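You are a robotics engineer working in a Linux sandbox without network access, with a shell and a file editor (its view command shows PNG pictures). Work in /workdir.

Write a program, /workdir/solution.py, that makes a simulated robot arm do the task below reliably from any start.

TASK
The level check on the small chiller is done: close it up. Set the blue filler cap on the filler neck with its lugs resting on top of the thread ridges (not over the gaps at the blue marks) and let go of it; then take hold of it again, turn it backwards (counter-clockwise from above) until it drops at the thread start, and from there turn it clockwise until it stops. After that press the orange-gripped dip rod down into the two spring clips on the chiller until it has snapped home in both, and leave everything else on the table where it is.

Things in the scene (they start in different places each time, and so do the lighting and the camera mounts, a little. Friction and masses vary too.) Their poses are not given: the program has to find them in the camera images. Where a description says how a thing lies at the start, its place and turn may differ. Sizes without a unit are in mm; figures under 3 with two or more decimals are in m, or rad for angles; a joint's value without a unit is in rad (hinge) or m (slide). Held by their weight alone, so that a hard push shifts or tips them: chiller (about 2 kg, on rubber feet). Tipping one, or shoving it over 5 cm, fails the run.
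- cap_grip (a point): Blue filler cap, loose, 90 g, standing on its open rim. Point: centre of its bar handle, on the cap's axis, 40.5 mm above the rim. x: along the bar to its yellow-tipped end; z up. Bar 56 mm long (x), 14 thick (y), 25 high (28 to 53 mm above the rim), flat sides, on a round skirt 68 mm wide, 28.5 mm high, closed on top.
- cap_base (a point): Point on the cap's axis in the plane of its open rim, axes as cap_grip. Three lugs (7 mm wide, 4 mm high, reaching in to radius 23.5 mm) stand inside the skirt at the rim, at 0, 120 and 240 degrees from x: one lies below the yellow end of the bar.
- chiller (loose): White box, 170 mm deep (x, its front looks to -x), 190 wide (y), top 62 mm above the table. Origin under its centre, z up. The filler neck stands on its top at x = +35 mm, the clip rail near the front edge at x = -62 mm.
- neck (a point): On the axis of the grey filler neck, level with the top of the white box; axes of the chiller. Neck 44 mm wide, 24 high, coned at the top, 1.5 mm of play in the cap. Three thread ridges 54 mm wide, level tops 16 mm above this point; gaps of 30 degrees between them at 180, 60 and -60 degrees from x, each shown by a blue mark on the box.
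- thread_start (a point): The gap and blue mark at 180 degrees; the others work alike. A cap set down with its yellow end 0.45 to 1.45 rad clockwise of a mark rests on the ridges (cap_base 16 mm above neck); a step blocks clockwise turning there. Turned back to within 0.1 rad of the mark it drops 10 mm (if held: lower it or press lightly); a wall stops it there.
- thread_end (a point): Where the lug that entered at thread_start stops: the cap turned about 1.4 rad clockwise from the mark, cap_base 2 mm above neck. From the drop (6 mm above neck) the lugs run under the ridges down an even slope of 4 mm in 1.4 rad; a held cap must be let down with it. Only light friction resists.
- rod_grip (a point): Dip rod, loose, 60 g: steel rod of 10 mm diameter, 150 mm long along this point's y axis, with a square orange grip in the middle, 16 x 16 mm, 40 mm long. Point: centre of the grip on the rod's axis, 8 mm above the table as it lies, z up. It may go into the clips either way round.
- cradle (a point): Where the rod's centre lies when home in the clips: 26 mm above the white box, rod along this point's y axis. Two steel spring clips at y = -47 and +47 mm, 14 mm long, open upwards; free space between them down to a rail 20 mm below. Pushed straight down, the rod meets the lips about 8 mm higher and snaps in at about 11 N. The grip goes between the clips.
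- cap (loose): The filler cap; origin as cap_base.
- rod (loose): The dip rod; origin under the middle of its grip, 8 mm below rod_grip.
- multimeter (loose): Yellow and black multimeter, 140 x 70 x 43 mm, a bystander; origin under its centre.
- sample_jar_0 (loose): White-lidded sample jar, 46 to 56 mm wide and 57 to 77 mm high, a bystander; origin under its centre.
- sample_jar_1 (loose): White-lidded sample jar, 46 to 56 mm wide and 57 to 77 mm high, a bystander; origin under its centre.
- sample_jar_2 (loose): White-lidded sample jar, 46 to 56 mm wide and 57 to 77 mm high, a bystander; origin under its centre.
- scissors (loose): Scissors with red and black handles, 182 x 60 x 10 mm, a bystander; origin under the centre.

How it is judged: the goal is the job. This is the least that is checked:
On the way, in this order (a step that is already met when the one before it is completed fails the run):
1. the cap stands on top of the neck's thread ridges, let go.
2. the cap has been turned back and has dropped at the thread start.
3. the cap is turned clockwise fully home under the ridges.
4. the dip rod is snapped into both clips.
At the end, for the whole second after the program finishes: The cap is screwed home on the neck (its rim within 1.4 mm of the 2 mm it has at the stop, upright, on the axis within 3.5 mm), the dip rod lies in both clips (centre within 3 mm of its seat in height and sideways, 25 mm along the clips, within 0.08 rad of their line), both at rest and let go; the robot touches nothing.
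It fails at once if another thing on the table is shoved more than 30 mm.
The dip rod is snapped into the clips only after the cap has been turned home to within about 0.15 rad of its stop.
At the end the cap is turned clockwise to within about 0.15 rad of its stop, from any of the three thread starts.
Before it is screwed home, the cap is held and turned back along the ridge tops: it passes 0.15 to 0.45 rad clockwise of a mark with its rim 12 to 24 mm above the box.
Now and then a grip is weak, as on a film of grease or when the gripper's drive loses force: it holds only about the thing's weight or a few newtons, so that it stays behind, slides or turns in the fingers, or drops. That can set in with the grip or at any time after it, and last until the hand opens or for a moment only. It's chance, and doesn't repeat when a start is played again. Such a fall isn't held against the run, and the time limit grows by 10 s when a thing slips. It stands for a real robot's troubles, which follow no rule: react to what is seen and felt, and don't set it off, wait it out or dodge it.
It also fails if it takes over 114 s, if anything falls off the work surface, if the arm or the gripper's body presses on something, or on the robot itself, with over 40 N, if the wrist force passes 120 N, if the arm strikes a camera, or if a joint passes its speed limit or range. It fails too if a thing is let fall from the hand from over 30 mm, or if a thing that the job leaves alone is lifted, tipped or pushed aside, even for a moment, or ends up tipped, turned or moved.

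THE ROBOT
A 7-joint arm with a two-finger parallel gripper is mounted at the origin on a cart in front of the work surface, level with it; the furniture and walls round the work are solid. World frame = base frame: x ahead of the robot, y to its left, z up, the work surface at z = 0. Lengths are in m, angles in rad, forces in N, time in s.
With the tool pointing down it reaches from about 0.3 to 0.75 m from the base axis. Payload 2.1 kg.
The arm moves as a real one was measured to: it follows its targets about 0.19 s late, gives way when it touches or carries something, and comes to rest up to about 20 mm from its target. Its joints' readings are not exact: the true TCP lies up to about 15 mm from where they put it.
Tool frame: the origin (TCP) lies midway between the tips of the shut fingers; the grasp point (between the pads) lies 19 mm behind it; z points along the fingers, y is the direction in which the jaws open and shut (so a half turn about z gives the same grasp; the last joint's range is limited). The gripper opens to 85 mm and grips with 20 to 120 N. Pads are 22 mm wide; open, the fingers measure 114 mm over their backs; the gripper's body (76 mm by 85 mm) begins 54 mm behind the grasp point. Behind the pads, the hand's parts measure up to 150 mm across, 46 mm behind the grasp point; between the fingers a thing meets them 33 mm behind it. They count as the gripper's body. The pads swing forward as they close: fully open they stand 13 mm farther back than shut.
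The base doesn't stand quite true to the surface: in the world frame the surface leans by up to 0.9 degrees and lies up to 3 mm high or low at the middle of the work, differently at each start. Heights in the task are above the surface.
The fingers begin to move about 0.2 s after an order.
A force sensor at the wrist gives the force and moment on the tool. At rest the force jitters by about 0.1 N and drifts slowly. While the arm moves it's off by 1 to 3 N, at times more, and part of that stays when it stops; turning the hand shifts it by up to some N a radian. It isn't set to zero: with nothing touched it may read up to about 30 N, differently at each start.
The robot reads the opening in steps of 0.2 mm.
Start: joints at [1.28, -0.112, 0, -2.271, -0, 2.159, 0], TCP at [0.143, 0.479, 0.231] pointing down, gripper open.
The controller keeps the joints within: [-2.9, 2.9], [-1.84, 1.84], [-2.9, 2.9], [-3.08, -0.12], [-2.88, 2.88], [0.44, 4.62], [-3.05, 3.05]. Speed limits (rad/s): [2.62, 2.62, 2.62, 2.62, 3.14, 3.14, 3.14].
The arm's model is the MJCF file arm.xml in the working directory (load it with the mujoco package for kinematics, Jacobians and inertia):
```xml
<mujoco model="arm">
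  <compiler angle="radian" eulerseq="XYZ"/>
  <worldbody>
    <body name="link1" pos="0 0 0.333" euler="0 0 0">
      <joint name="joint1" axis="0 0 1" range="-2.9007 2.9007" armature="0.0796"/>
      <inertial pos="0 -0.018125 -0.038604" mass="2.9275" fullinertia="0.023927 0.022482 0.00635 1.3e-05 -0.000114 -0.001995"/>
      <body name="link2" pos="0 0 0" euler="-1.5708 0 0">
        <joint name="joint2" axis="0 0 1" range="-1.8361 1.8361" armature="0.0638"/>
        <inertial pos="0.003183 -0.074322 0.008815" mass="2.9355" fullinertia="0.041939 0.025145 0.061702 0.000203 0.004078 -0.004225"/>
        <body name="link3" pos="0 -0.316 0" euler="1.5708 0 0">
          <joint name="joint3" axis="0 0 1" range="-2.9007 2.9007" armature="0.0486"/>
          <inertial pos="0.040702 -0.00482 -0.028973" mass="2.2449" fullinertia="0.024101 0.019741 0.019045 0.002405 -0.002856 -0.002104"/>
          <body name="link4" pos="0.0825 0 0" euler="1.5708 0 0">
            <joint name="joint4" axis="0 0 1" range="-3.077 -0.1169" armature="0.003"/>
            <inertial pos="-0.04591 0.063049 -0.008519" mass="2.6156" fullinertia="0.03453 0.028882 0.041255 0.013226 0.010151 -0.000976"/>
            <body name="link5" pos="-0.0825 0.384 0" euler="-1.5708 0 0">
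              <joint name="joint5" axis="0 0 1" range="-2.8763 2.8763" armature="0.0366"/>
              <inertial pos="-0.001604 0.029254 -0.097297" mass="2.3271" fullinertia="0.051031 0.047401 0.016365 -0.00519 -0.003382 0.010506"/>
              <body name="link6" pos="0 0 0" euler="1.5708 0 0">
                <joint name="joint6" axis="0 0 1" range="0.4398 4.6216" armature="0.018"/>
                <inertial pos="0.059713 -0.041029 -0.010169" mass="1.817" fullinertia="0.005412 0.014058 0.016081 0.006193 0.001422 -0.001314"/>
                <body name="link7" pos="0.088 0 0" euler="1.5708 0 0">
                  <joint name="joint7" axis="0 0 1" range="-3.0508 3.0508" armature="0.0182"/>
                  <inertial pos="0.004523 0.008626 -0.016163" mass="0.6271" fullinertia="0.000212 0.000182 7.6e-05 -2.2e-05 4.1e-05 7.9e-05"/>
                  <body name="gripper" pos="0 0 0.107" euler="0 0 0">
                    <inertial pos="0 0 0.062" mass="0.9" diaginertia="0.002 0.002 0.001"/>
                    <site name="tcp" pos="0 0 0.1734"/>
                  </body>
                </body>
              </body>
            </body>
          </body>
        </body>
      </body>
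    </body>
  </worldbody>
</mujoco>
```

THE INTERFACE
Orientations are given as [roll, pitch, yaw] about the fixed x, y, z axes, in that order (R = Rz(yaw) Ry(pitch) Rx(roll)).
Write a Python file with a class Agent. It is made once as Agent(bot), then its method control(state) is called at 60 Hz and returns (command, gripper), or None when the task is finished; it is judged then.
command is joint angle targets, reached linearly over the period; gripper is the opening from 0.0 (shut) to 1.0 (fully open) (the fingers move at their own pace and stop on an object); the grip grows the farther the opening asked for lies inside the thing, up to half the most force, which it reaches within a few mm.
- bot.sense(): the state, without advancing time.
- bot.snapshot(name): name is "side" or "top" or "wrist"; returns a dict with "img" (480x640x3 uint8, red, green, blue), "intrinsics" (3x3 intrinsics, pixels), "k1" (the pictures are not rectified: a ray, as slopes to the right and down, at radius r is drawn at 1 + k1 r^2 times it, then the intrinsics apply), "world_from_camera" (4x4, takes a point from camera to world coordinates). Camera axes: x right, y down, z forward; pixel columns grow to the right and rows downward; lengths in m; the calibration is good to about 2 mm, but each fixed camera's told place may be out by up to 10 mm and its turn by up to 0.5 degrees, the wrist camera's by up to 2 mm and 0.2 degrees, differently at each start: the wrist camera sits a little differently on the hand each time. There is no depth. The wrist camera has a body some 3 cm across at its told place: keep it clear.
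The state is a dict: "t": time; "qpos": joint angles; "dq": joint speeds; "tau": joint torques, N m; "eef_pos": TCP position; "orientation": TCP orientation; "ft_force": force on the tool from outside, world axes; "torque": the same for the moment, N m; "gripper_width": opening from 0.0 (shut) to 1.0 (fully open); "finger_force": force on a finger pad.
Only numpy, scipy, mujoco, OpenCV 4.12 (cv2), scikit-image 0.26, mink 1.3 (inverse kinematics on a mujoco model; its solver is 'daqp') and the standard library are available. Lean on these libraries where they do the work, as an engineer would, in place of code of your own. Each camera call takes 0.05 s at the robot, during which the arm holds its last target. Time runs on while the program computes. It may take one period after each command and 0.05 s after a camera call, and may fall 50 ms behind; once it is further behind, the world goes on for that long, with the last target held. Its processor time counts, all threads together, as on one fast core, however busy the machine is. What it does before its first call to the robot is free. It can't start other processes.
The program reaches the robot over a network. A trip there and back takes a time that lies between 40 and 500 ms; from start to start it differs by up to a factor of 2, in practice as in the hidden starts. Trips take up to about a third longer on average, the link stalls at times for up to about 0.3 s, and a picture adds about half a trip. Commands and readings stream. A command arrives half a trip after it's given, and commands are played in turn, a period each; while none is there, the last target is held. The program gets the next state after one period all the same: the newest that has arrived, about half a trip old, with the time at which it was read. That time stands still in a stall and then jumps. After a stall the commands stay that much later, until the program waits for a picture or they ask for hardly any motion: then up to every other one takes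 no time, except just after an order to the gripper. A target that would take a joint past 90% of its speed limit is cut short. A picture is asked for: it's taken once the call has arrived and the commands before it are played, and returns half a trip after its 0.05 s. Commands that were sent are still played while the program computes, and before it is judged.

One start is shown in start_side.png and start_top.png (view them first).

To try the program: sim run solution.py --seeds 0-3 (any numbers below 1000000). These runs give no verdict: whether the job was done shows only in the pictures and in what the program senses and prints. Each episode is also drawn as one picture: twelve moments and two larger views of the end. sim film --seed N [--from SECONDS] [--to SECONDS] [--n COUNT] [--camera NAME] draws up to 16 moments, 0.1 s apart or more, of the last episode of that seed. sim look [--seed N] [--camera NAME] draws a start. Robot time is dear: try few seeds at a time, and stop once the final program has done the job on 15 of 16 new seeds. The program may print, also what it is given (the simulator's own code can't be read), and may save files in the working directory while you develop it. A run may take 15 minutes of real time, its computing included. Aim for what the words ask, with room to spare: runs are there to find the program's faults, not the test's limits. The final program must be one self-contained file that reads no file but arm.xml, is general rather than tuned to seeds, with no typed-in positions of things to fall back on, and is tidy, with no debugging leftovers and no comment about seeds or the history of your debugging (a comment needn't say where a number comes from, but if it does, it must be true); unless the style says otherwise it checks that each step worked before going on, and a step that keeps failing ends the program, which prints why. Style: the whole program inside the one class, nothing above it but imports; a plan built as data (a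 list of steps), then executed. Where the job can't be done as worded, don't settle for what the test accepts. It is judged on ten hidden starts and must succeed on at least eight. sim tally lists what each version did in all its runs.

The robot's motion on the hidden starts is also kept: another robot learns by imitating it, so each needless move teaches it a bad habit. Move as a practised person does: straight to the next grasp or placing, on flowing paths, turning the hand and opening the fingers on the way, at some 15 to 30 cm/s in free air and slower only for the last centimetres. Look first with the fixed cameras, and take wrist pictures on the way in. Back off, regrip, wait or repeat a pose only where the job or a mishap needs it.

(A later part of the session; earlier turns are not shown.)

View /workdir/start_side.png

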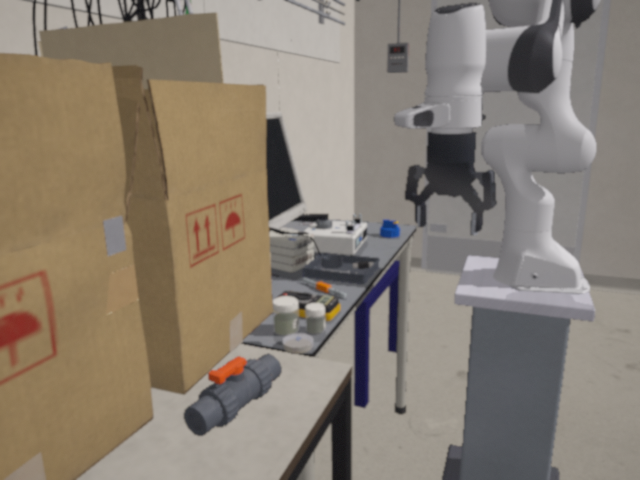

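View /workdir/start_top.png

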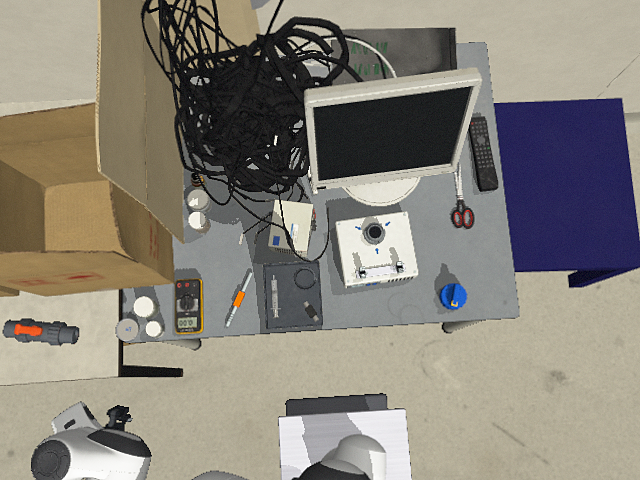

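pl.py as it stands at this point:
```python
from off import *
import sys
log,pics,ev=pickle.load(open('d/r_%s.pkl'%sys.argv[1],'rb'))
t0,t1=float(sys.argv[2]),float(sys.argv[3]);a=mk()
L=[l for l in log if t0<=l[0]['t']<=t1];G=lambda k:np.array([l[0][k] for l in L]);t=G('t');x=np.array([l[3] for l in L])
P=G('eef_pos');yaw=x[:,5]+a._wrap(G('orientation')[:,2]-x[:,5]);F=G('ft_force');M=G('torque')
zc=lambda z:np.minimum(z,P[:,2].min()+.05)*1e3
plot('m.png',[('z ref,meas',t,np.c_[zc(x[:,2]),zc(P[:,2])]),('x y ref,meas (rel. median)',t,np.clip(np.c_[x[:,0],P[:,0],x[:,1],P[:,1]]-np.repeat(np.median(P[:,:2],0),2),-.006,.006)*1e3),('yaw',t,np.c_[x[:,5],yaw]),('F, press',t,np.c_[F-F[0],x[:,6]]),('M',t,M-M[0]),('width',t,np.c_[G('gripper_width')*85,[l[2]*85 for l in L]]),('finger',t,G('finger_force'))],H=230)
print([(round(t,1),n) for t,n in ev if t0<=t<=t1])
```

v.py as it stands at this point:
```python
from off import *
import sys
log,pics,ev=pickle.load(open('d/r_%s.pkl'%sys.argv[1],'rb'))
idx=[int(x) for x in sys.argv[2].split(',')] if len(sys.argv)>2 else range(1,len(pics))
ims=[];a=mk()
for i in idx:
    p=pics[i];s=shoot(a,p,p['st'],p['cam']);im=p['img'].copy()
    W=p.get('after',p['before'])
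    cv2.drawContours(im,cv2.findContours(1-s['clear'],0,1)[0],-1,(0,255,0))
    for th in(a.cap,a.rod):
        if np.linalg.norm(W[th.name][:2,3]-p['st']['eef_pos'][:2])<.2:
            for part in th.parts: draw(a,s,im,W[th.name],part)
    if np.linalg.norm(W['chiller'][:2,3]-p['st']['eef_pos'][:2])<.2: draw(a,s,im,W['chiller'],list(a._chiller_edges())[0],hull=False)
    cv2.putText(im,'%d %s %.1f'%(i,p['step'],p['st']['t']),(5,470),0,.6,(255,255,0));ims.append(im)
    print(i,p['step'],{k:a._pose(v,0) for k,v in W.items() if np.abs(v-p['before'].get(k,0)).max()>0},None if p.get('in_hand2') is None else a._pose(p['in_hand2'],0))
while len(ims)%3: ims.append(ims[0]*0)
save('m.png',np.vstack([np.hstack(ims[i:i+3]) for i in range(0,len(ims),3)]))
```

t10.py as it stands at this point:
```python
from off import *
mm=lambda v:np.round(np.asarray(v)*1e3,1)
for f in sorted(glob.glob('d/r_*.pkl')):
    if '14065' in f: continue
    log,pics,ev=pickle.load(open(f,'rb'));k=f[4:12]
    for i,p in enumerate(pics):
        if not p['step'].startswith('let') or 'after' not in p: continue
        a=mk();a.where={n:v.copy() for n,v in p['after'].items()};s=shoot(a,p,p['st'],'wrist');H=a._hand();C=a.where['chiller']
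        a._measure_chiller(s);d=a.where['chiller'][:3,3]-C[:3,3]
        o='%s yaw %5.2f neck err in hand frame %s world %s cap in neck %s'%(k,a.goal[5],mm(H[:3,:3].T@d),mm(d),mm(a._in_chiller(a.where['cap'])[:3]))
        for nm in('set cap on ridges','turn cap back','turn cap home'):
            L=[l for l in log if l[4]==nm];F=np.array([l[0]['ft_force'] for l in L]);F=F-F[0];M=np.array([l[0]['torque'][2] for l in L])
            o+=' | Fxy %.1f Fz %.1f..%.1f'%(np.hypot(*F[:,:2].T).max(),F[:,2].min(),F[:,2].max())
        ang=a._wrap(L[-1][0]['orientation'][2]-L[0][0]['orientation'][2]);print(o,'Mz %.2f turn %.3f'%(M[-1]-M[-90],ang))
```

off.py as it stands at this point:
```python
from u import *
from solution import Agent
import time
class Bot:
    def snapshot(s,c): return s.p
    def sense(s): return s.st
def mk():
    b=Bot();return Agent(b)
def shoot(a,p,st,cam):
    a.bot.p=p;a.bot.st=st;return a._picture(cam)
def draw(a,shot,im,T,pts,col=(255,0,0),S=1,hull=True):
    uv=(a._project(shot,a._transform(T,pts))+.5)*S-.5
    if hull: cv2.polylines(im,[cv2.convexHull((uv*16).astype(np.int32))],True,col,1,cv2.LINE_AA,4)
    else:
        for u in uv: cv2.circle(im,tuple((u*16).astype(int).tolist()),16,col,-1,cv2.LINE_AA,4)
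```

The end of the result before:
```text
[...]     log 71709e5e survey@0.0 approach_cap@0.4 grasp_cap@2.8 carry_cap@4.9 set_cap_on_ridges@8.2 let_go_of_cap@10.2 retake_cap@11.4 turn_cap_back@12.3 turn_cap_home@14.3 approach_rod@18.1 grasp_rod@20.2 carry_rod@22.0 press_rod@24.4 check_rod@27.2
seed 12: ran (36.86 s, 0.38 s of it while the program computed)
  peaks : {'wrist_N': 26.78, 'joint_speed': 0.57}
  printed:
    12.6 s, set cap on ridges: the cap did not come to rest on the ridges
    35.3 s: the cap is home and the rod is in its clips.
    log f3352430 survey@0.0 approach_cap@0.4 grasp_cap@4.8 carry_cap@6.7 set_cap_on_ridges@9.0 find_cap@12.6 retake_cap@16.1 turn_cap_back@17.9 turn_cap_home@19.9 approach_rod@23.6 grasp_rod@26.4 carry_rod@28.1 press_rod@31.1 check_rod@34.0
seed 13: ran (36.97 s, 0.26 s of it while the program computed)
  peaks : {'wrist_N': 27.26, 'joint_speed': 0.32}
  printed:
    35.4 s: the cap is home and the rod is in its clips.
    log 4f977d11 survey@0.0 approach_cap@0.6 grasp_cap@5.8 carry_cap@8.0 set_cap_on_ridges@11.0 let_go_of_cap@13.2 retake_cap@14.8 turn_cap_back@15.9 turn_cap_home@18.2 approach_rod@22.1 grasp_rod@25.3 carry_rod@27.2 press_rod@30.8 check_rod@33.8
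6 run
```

```bash
cd /workdir; python pl.py f3352430 9 14; sed -i "s/for f in sorted(glob.glob('d\/r_\*.pkl')):/import os\nfor f in sorted(glob.glob('d\/r_*.pkl'),key=os.path.getmtime)[-int(os.environ.get('N',6)):]:/" t9.py t10.py; python t10.py; python t9.py; ls -t pics | head -3
```

View /workdir/m.png

```text
[(12.6, 'find cap')]
71709e5e yaw -0.04 neck err in hand frame [-6.1  1.9 -0.6] world [-6.   2.1 -0.7] cap in neck [ 5.8 -0.7 16.7] | Fxy 2.4 Fz -0.9..8.1 | Fxy 2.9 Fz -6.9..2.2 | Fxy 3.9 Fz -5.1..0.1 Mz -0.03 turn -1.456
85a8a596 yaw  1.46 neck err in hand frame [ 2.   6.2 -0.2] world [-6.   2.7 -0.2] cap in neck [ 5.  -2.6 17.1] | Fxy 3.5 Fz -0.7..12.1 | Fxy 5.2 Fz -7.8..0.0 | Fxy 3.3 Fz -10.4..0.0 Mz 0.31 turn -1.456
610bcd47 yaw -1.82 neck err in hand frame [ 0.5 -6.8 -1.1] world [-6.7  1.2 -1.1] cap in neck [ 5.2 -1.3 18. ] | Fxy 2.0 Fz -1.0..1.4 | Fxy 3.0 Fz -2.8..8.1 | Fxy 7.1 Fz -7.1..0.0 Mz 0.24 turn -1.451
b1f6dc68 yaw -2.06 neck err in hand frame [ 1.3 -6.2  1.9] world [-6.1  1.8  2. ] cap in neck [ 4.9 -0.8 15.2] | Fxy 3.7 Fz -0.8..13.6 | Fxy 4.3 Fz -4.3..17.4 | Fxy 3.2 Fz -2.9..2.0 Mz 0.46 turn -1.455
4f977d11 yaw -0.54 neck err in hand frame [-5.8 -1.4 -0.6] world [-5.8  1.8 -0.6] cap in neck [ 3.8 -2.9 16.3] | Fxy 4.2 Fz -1.2..15.4 | Fxy 1.9 Fz -6.1..0.0 | Fxy 7.4 Fz -6.0..0.0 Mz 0.48 turn -1.458
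approach cap
71709e5e  1 0.04s [396.2 239.6  -5.3] d [-7.2 -3.5 -1.6] free lean [-0.   -0.04] dz 1.5
85a8a596  1 0.03s [454.1 271.6   1.3] d [-7.  -3.5 -1.1] free lean [0.01 0.03] dz 1.2
610bcd47  1 0.07s [549.2 231.4   1.3] d [-7.  -2.6 -0.6] free lean [ 0.03 -0.03] dz 1.0
b1f6dc68  1 0.04s [ 415.3 -329.6    1. ] d [-5.6  5.2 -1.3] free lean [ 0.01 -0.04] dz 1.2
f3352430  1 0.03s [ 423.5 -272.6    3.9] d [-6.1  4.7 -1.2] free lean [-0.02 -0.05] dz 2.0
4f977d11  1 0.04s [ 442.7 -418.3    3.8] d [-5.   5.3 -0.5] free lean [0.01 0.01] dz 0.5
carry cap
71709e5e  2 0.13s hand [ -6.8   2.9 -33.8] free pitch -0.11 chiller [ 508.1 -158.8   63.1    2.7    0.6 -265.3] moved [-5.3 -6.1  1.1] yaw -0.05
85a8a596  2 0.06s FAIL the cap has slid in the fingers
610bcd47  2 0.17s hand [  0.6  -4.5 -34.2] free pitch -0.12 chiller [ 546.7 -130.5   65.4   -2.5   16.8   50.2] moved [-6.9  0.4  3.4] yaw -1.85
b1f6dc68  2 0.07s FAIL no outline in sight fits the cap
f3352430  2 0.08s FAIL no outline in sight fits the cap
4f977d11  2 0.12s hand [ -5.3   0.9 -34.4] free pitch -0.01 chiller [ 568.4 -151.2   67.5    7.9   13.4  284.8] moved [-6.1  5.8  5.5] yaw -0.56
let go of cap
71709e5e  3 0.05s FAIL no outline in sight fits the cap
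85a8a596  3 0.03s [-5.9  4.1 15.8]
610bcd47  3 0.05s [-7.2  2.  15.7]
b1f6dc68  3 0.04s [-7.8  0.3 15.9]
4f977d11  3 0.03s [-6.6  3.7 14.9]
approach rod
71709e5e  4 0.02s [ 444.8 -317.7    9.6] d [-5.5  4.3 -0.6] free lean [-0. -0.] dz -0.1
85a8a596  4 0.02s [ 441.7 -328.9   13. ] d [-5.3  4.2 -1.2] free lean [ 0.01 -0.02] dz 1.0
610bcd47  4 0.03s [ 493.1 -333.1   14.3] d [-5.4  3.9 -1.3] free lean [ 0.03 -0.02] dz 1.9
b1f6dc68  4 0.03s [506.8 268.7  15.5] d [-6.2 -2.9 -1.1] free lean [ 0.   -0.04] dz 1.0
f3352430  4 0.09s FAIL no outline in sight fits the rod
4f977d11  4 0.03s [555.7 245.3  15.5] d [-6.3 -2.3 -1.1] free lean [ 0.   -0.05] dz 1.5
carry rod
71709e5e  5 0.05s FAIL the rod has slid in the fingers
85a8a596  5 0.06s FAIL the rod has slid in the fingers
610bcd47  5 0.06s FAIL the rod has slid in the fingers
b1f6dc68  5 0.07s hand [1.6 5.8 2.5] free pitch 0.01 chiller [ 580.4 -154.6   64.     4.3   15.8 -192.7] moved [-4.   7.3 -0.9] yaw 1.36
f3352430  5 0.05s FAIL the rod has slid in the fingers
4f977d11  5 0.05s FAIL the rod has slid in the fingers
check rod
71709e5e  6 0.03s [-0.4  0.7 -1.8]
85a8a596  6 0.03s [-1.1 -0.5 -0.5]
610bcd47  6 0.03s [-1.1 -0.5 -0.8]
b1f6dc68  6 0.03s [-0.3  0.2 -0. ]
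f3352430  6 0.03s [-1.1 -1.1 -1.5]
4f977d11  6 0.03s [-0.9  0.2 -1.1]
find cap
f3352430  3 0.08s [ 570.4 -134.4   84.2] d [-6.5  2.2 -0.9] free lean [-0.   -0.04] dz 0.4
film_21_13.png
film_21_12.png
film_21_11.png
```

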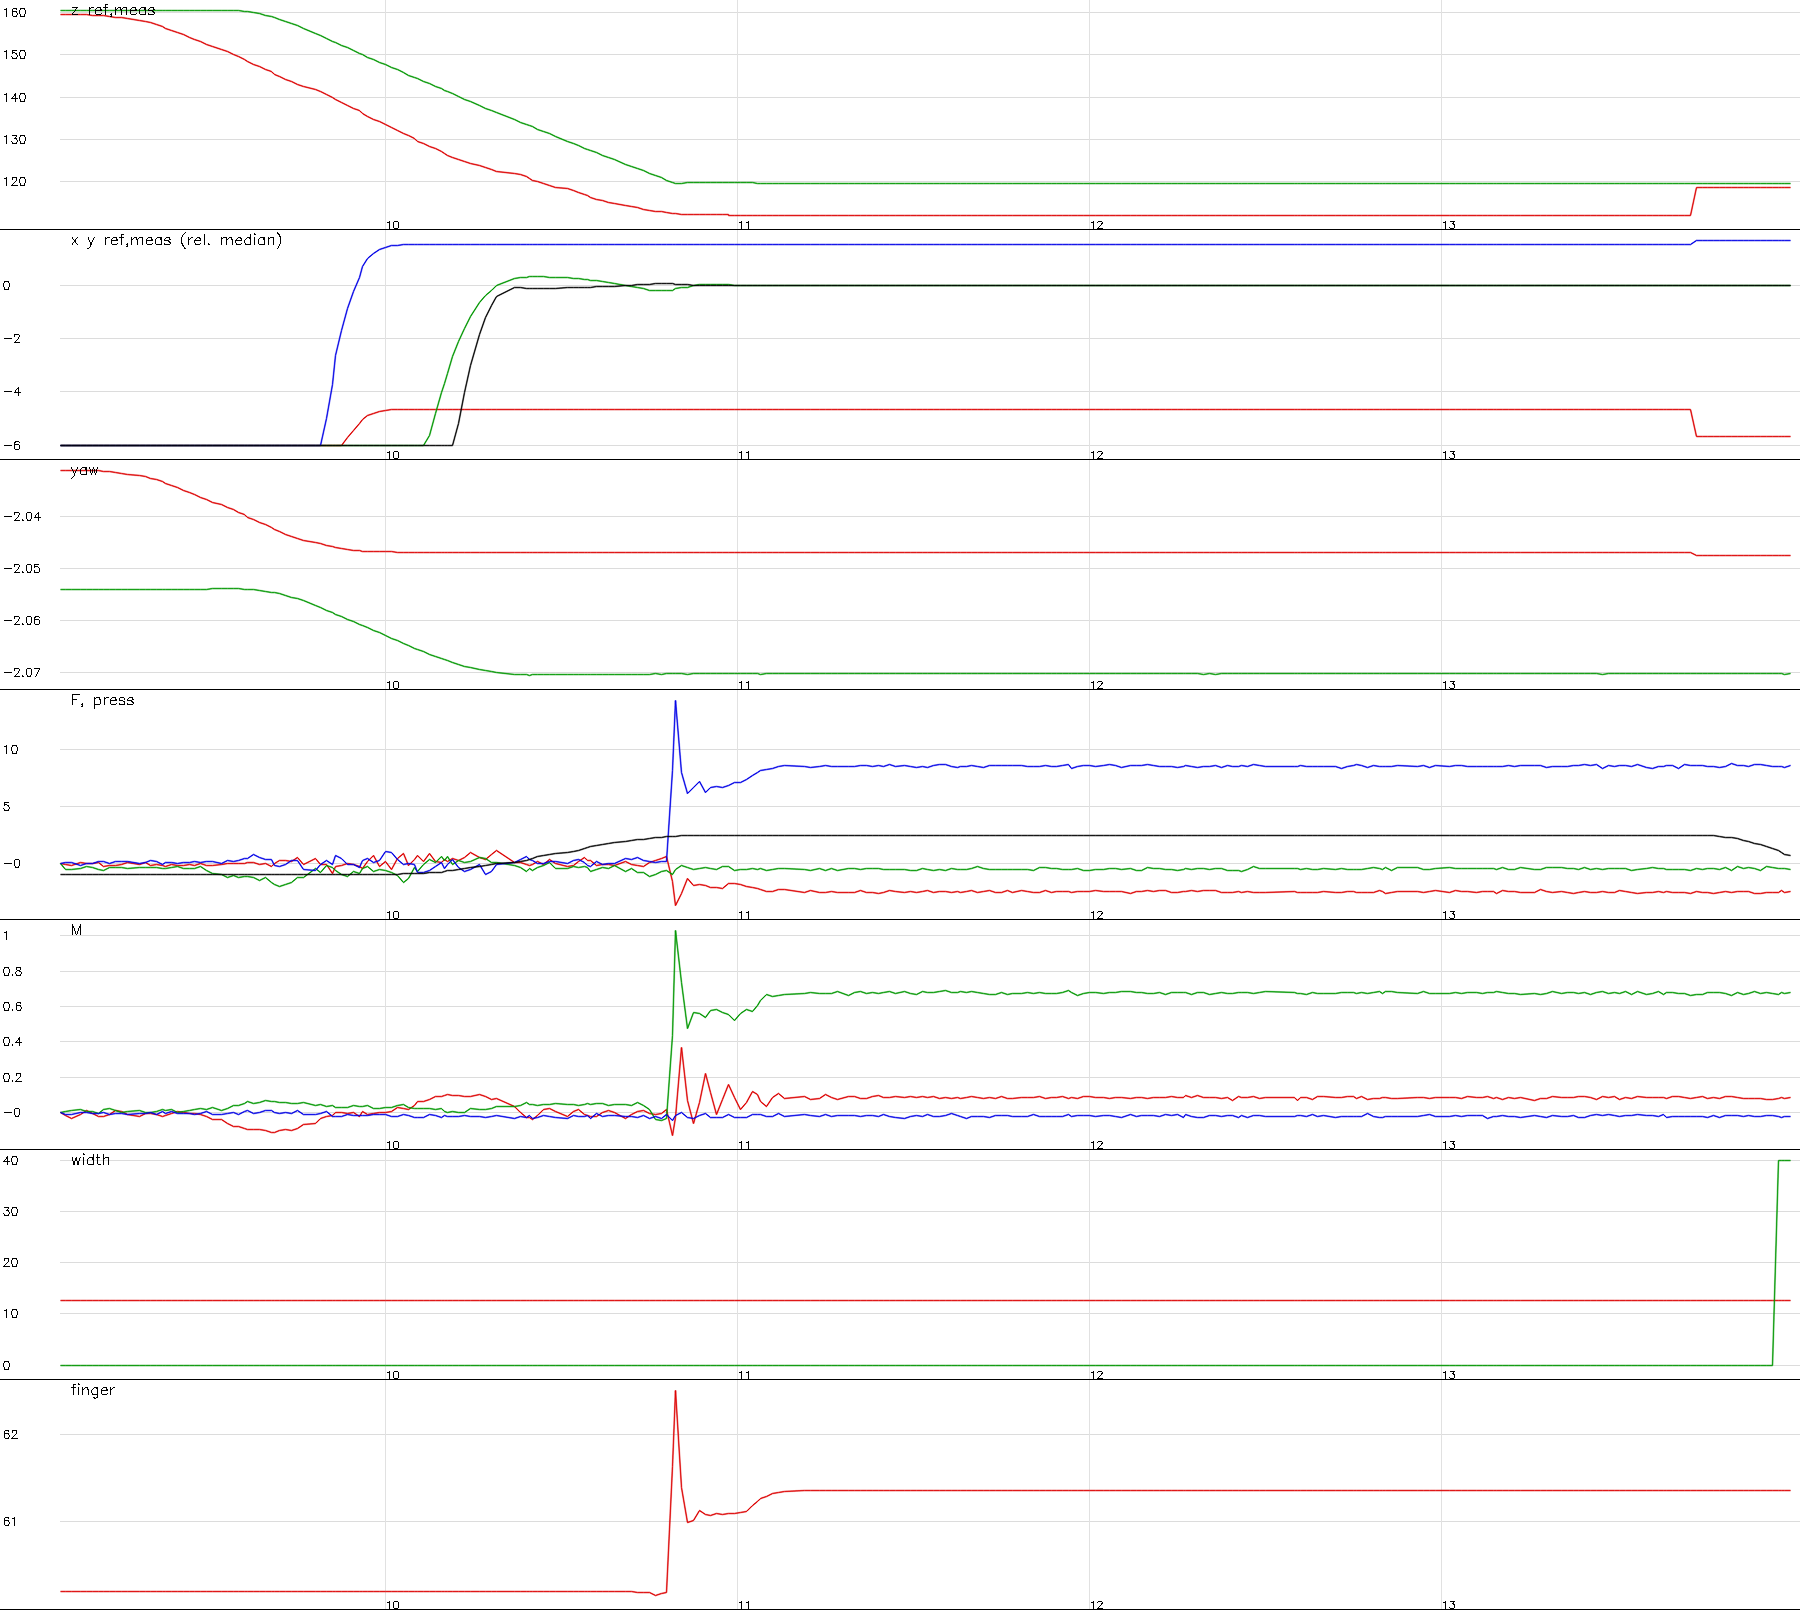

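```bash
cd /workdir; python - <<'E'
s=open('off.py').read()
s=s.replace("    a.bot.p=p;a.bot.st=st;","""    if cam=='wrist':
        a.state=st;p=dict(p);p['world_from_camera']=min([p['world_from_camera'],a._hand(0)@np.linalg.inv(a._hand())@p['world_from_camera']],key=lambda T:np.linalg.norm((np.linalg.inv(a._hand(0))@T)[:3,3]-[-.0702,.0155,.1433]))
    a.bot.p=p;a.bot.st=st;""")
open('off.py','w').write(s)
E
python t10.py; python t9.py carry let; python v.py f3352430 1,2,3
```

View /workdir/m.png

```text
71709e5e yaw -0.04 neck err in hand frame [ 0.4 -0.1  0.3] world [ 0.4 -0.1  0.3] cap in neck [-0.8 -0.2 15.8] | Fxy 2.4 Fz -0.9..8.1 | Fxy 2.9 Fz -6.9..2.2 | Fxy 3.9 Fz -5.1..0.1 Mz -0.03 turn -1.456
85a8a596 yaw  1.46 neck err in hand frame [ 0.7 -0.3  0.5] world [0.4 0.6 0.5] cap in neck [-0.7  0.5 16.3] | Fxy 3.5 Fz -0.7..12.1 | Fxy 5.2 Fz -7.8..0.0 | Fxy 3.3 Fz -10.4..0.0 Mz 0.31 turn -1.456
610bcd47 yaw -1.82 neck err in hand frame [ 0.8 -0.2 -0.4] world [-0.4 -0.7 -0.4] cap in neck [-0.8  0.9 17.2] | Fxy 2.0 Fz -1.0..1.4 | Fxy 3.0 Fz -2.8..8.1 | Fxy 7.1 Fz -7.1..0.0 Mz 0.24 turn -1.451
b1f6dc68 yaw -2.06 neck err in hand frame [0.3 0.2 2.8] world [ 0.  -0.4  2.8] cap in neck [-1.3  0.  14.3] | Fxy 3.7 Fz -0.8..13.6 | Fxy 4.3 Fz -4.3..17.4 | Fxy 3.2 Fz -2.9..2.0 Mz 0.46 turn -1.455
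4f977d11 yaw -0.54 neck err in hand frame [ 0.6 -0.1  0. ] world [ 0.5 -0.4  0. ] cap in neck [-1.5  0.7 15.6] | Fxy 4.2 Fz -1.2..15.4 | Fxy 1.9 Fz -6.1..0.0 | Fxy 7.4 Fz -6.0..0.0 Mz 0.48 turn -1.458
carry cap
71709e5e  2 0.13s hand [ -1.1   1.5 -31.1] free pitch -0.13 chiller [ 514.6 -159.2   63.1   -2.4  -10.2 -288.1] moved [ 1.2 -6.6  1.1] yaw -0.05
85a8a596  2 0.12s hand [  1.    0.4 -32.8] free pitch -0.03 chiller [ 550.2 -151.5   65.6   -0.2    9.   164.9] moved [-3.  -1.8  3.6] yaw 1.47
610bcd47  2 0.16s hand [  1.1   1.8 -30.6] free pitch -0.01 chiller [ 554.9 -134.1   66.2   -8.2    6.4   27.1] moved [ 1.3 -3.3  4.2] yaw -1.85
b1f6dc68  2 0.13s hand [ -0.5  -0.3 -31.9] free pitch -0.11 chiller [ 584.4 -161.9   64.9    0.9   10.6 -215.7] moved [-0.9  1.2  2.9] yaw -2.09
f3352430  2 0.13s hand [  0.4   0.9 -29.8] free pitch -0.15 chiller [ 578.9 -136.7   68.4  -12.4  -18.5 -199.6] moved [-0.5  3.1  6.4] yaw -2.03
4f977d11  2 0.12s hand [  0.5   1.9 -34.1] free pitch -0.02 chiller [ 575.6 -152.2   67.1    2.6    3.1  261.1] moved [1.1 4.8 5.1] yaw -0.56
let go of cap
71709e5e  3 0.03s [-0.4 -0.2 16.1]
85a8a596  3 0.03s [-0.1  1.2 16.8]
610bcd47  3 0.06s [-1.1  0.1 16.8]
b1f6dc68  3 0.03s [-1.4 -0.3 17. ]
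4f977d11  3 0.03s [-1.1  0.3 15.7]
carry rod
71709e5e  5 0.05s hand [-0.1  1.5  5.7] free pitch -0.03 chiller [ 512.2 -158.1   63.6   -2.    -5.7 -287.1] moved [-2.5  1.1  0.5] yaw 1.29
85a8a596  5 0.05s hand [0.4 0.1 5.5] free pitch -0.00 chiller [ 552.1 -153.3   66.6   -8.1    3.6  164.3] moved [ 1.9 -1.8  0.9] yaw -1.41
610bcd47  5 0.05s hand [0.4 1.6 5.4] free pitch 0.01 chiller [ 556.  -134.    66.5   -8.5    5.1   26.2] moved [1.1 0.1 0.3] yaw -1.54
b1f6dc68  5 0.05s hand [ 0.8 -0.3  4.5] free pitch 0.01 chiller [ 586.9 -159.3   66.7    2.9    5.8 -215.5] moved [2.5 2.6 1.8] yaw 1.36
f3352430  5 0.05s hand [-0.3  0.8  6. ] free pitch -0.01 chiller [ 579.6 -137.2   70.   -11.6   -7.  -202. ] moved [ 0.7 -0.5  1.6] yaw -1.77
4f977d11  5 0.05s hand [1.  2.  4.5] free pitch 0.01 chiller [ 577.4 -153.7   67.3   -5.4   14.3  257.5] moved [ 1.7 -1.5  0.2] yaw -1.31
1 approach cap {'chiller': array([ 0.5794, -0.1398,  0.062 ,  0.    ,  0.    , -0.18  ]), 'cap': array([ 0.4296, -0.2773,  0.0052, -0.0014, -0.0012, -0.8145]), 'rod': array([0.5785, 0.2261, 0.008 , 0.    , 0.    , 2.5403])} None
2 carry cap {'chiller': array([ 0.5789, -0.1367,  0.0684, -0.0124, -0.0185, -0.1996]), 'cap': array([ 0.5434, -0.2141,  0.1297, -0.0022,  0.0035, -2.0309])} [ 0.0004  0.0009 -0.0298 -0.0008 -0.0022  0.    ]
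3 find cap {'cap': array([ 0.5769, -0.1366,  0.0851, -0.0124, -0.0185, -2.0425])} [ 0.0004  0.0009 -0.0298 -0.0008 -0.0022  0.    ]
```

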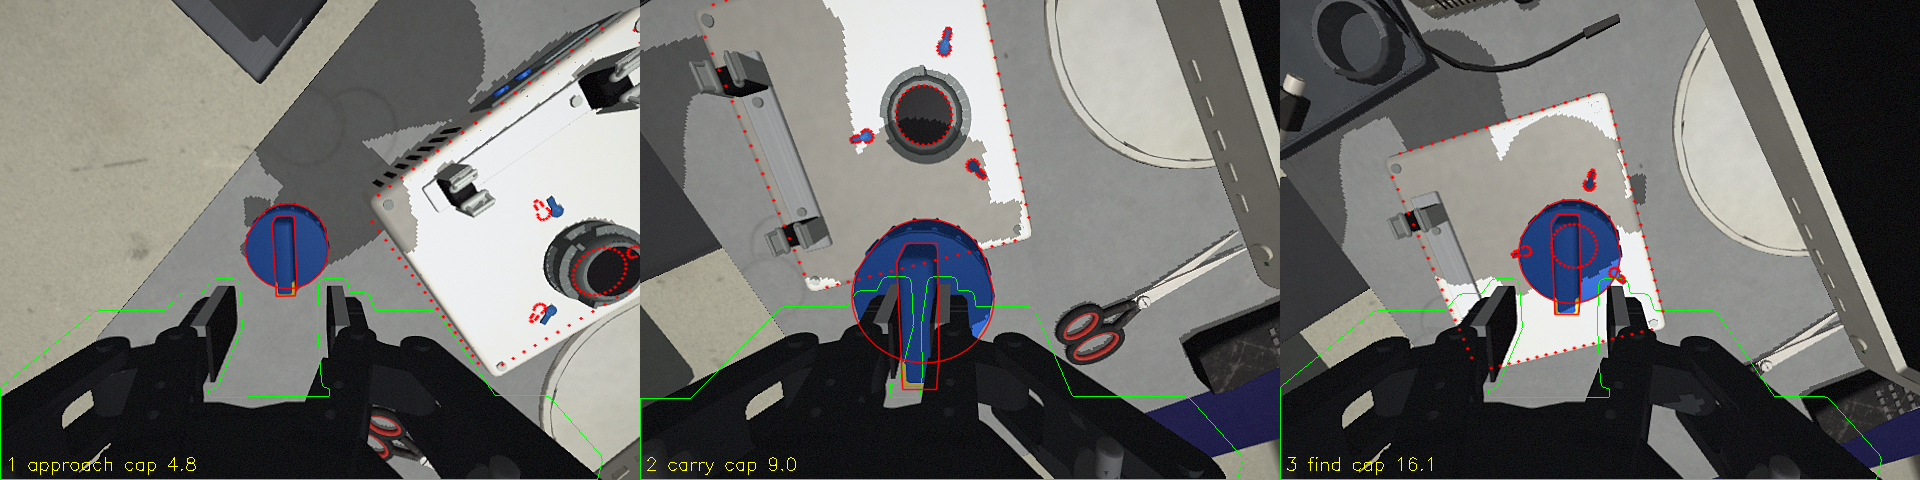

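```bash
cd /workdir; cat > t12.py <<'E'
from off import *
S=[]
for f in sorted(glob.glob('d/r_*.pkl')):
    if '14065' in f: continue
    log,pics,ev=pickle.load(open(f,'rb'))
    for i,p in enumerate(pics[:4]):
        if p['step'] in('approach cap','carry cap','let go of cap') and 'after' in p:
            a=mk();s=shoot(a,p,p['st'],'wrist');S.append((p,a,s))
def model(a,rb,rt,zt,bl,bh,ribs=0):
    parts=[np.vstack([a._ring(rb,0,48),a._ring(rt,zt,48)]),a._box((-bl,bl),(-.007,.007),(.028,bh))]
    return a.cap._replace(parts=parts)
for prm in [(.0327,.0327,.028,.028,.0525),(.033,.033,.026,.028,.0525),(.033,.033,.026,.0275,.052),(.0327,.033,.026,.0275,.052),(.0332,.0332,.025,.0275,.052),(.0335,.0332,.025,.0275,.052),(.0333,.0333,.026,.0275,.052)]:
    R={'tab':[],'near':[],'far':[],'let':[],'tl':[]}
    for p,a,s in S:
        a.cap=c=model(a,*prm);H=a._hand()
        if p['step']=='approach cap':
            T0=p['after']['cap'].copy();T=a._fit(s,c,T0,lean=.003);F=a._fit(s,c,T,lean=.5);dz=T[2,3]-T0[2,3];R['tab'].append([dz,(np.linalg.inv(H)@F)[0,2]-(np.linalg.inv(H)@T)[0,2]])
        elif p['step']=='carry cap':
            E=H@p['in_hand'];T=np.linalg.inv(H)@a._fit(s,c,E,lean=.005,roll=.003,turn=.003);F=np.linalg.inv(H)@a._fit(s,c,E,lean=.5,roll=.003,turn=.003)
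            R['far' if T[0,0]>0 else 'near'].append([T[2,3]-p['in_hand'][2,3],F[0,2],T[0,3]])
        else:
            a.where={n:v.copy() for n,v in p['after'].items()};a._measure_chiller(s);T=a._fit(s,c,p['before']['cap'],lean=.01,turn=.003);R['let'].append([a._in_chiller(T)[2]-.016])
    print(prm);
    for k,v in R.items():
        if v: print('   ',k,len(v),np.round(np.mean(v,0)*1e3,1),np.round(np.std(v,0)*1e3,1),end='')
    print()
E
python t12.py
```

```text
(0.0327, 0.0327, 0.028, 0.028, 0.0525)
    tab 13 [ -0.5 -32.1] [ 0.6 14.1]    near 7 [  0.4 -30.5   0.1] [0.4 9.7 0.7]    far 4 [   3.1 -133.    -0. ] [ 0.8 17.9  0.9]    let 10 [-0.3] [0.7]
(0.033, 0.033, 0.026, 0.028, 0.0525)
    tab 13 [ -0.3 -43.1] [ 0.6 14.2]    near 7 [  0.1 -38.7   0.5] [ 0.4 10.3  0.7]    far 4 [   2.6 -103.7    0.4] [ 0.6 53.   0.9]    let 10 [0.7] [0.8]
(0.033, 0.033, 0.026, 0.0275, 0.052)
    tab 13 [ -0.3 -20.8] [ 0.6 13.9]    near 7 [  1.  -16.    0.3] [0.4 9.8 0.7]    far 4 [   2.5 -103.2    0.4] [ 0.6 52.9  0.9]    let 10 [0.8] [0.8]
(0.0327, 0.033, 0.026, 0.0275, 0.052)
    tab 13 [  0.5 -18.8] [ 0.6 14. ]    near 7 [ 1.2 -2.7 -0. ] [ 0.4 11.5  0.7]    far 4 [   2.  -115.5    0.2] [ 0.6 17.7  0.9]    let 10 [1.3] [0.8]
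(0.0332, 0.0332, 0.025, 0.0275, 0.052)
    tab 13 [ -0.6 -24.9] [ 0.6 14.4]    near 7 [  0.6 -17.4   0.6] [ 0.4 10.1  0.7]    far 4 [  2.1 -91.7   0.7] [ 0.6 53.7  0.9]    let 10 [1.1] [0.8]
(0.0335, 0.0332, 0.025, 0.0275, 0.052)
    tab 13 [ -1.4 -27.1] [ 0.6 14.2]    near 7 [  0.5 -32.5   1. ] [0.4 9.9 0.7]    far 4 [   2.5 -107.3    1. ] [ 0.7 48.8  0.9]    let 10 [0.6] [0.8]
(0.0333, 0.0333, 0.026, 0.0275, 0.052)
    tab 13 [ -2.5 -10.1] [ 0.6 13.4]    near 7 [ 0.1 -6.4  0.9] [ 0.4 10.4  0.7]    far 4 [  1.  -67.4   1. ] [ 0.6 55.1  0.9]    let 10 [-0.4] [0.8]
```

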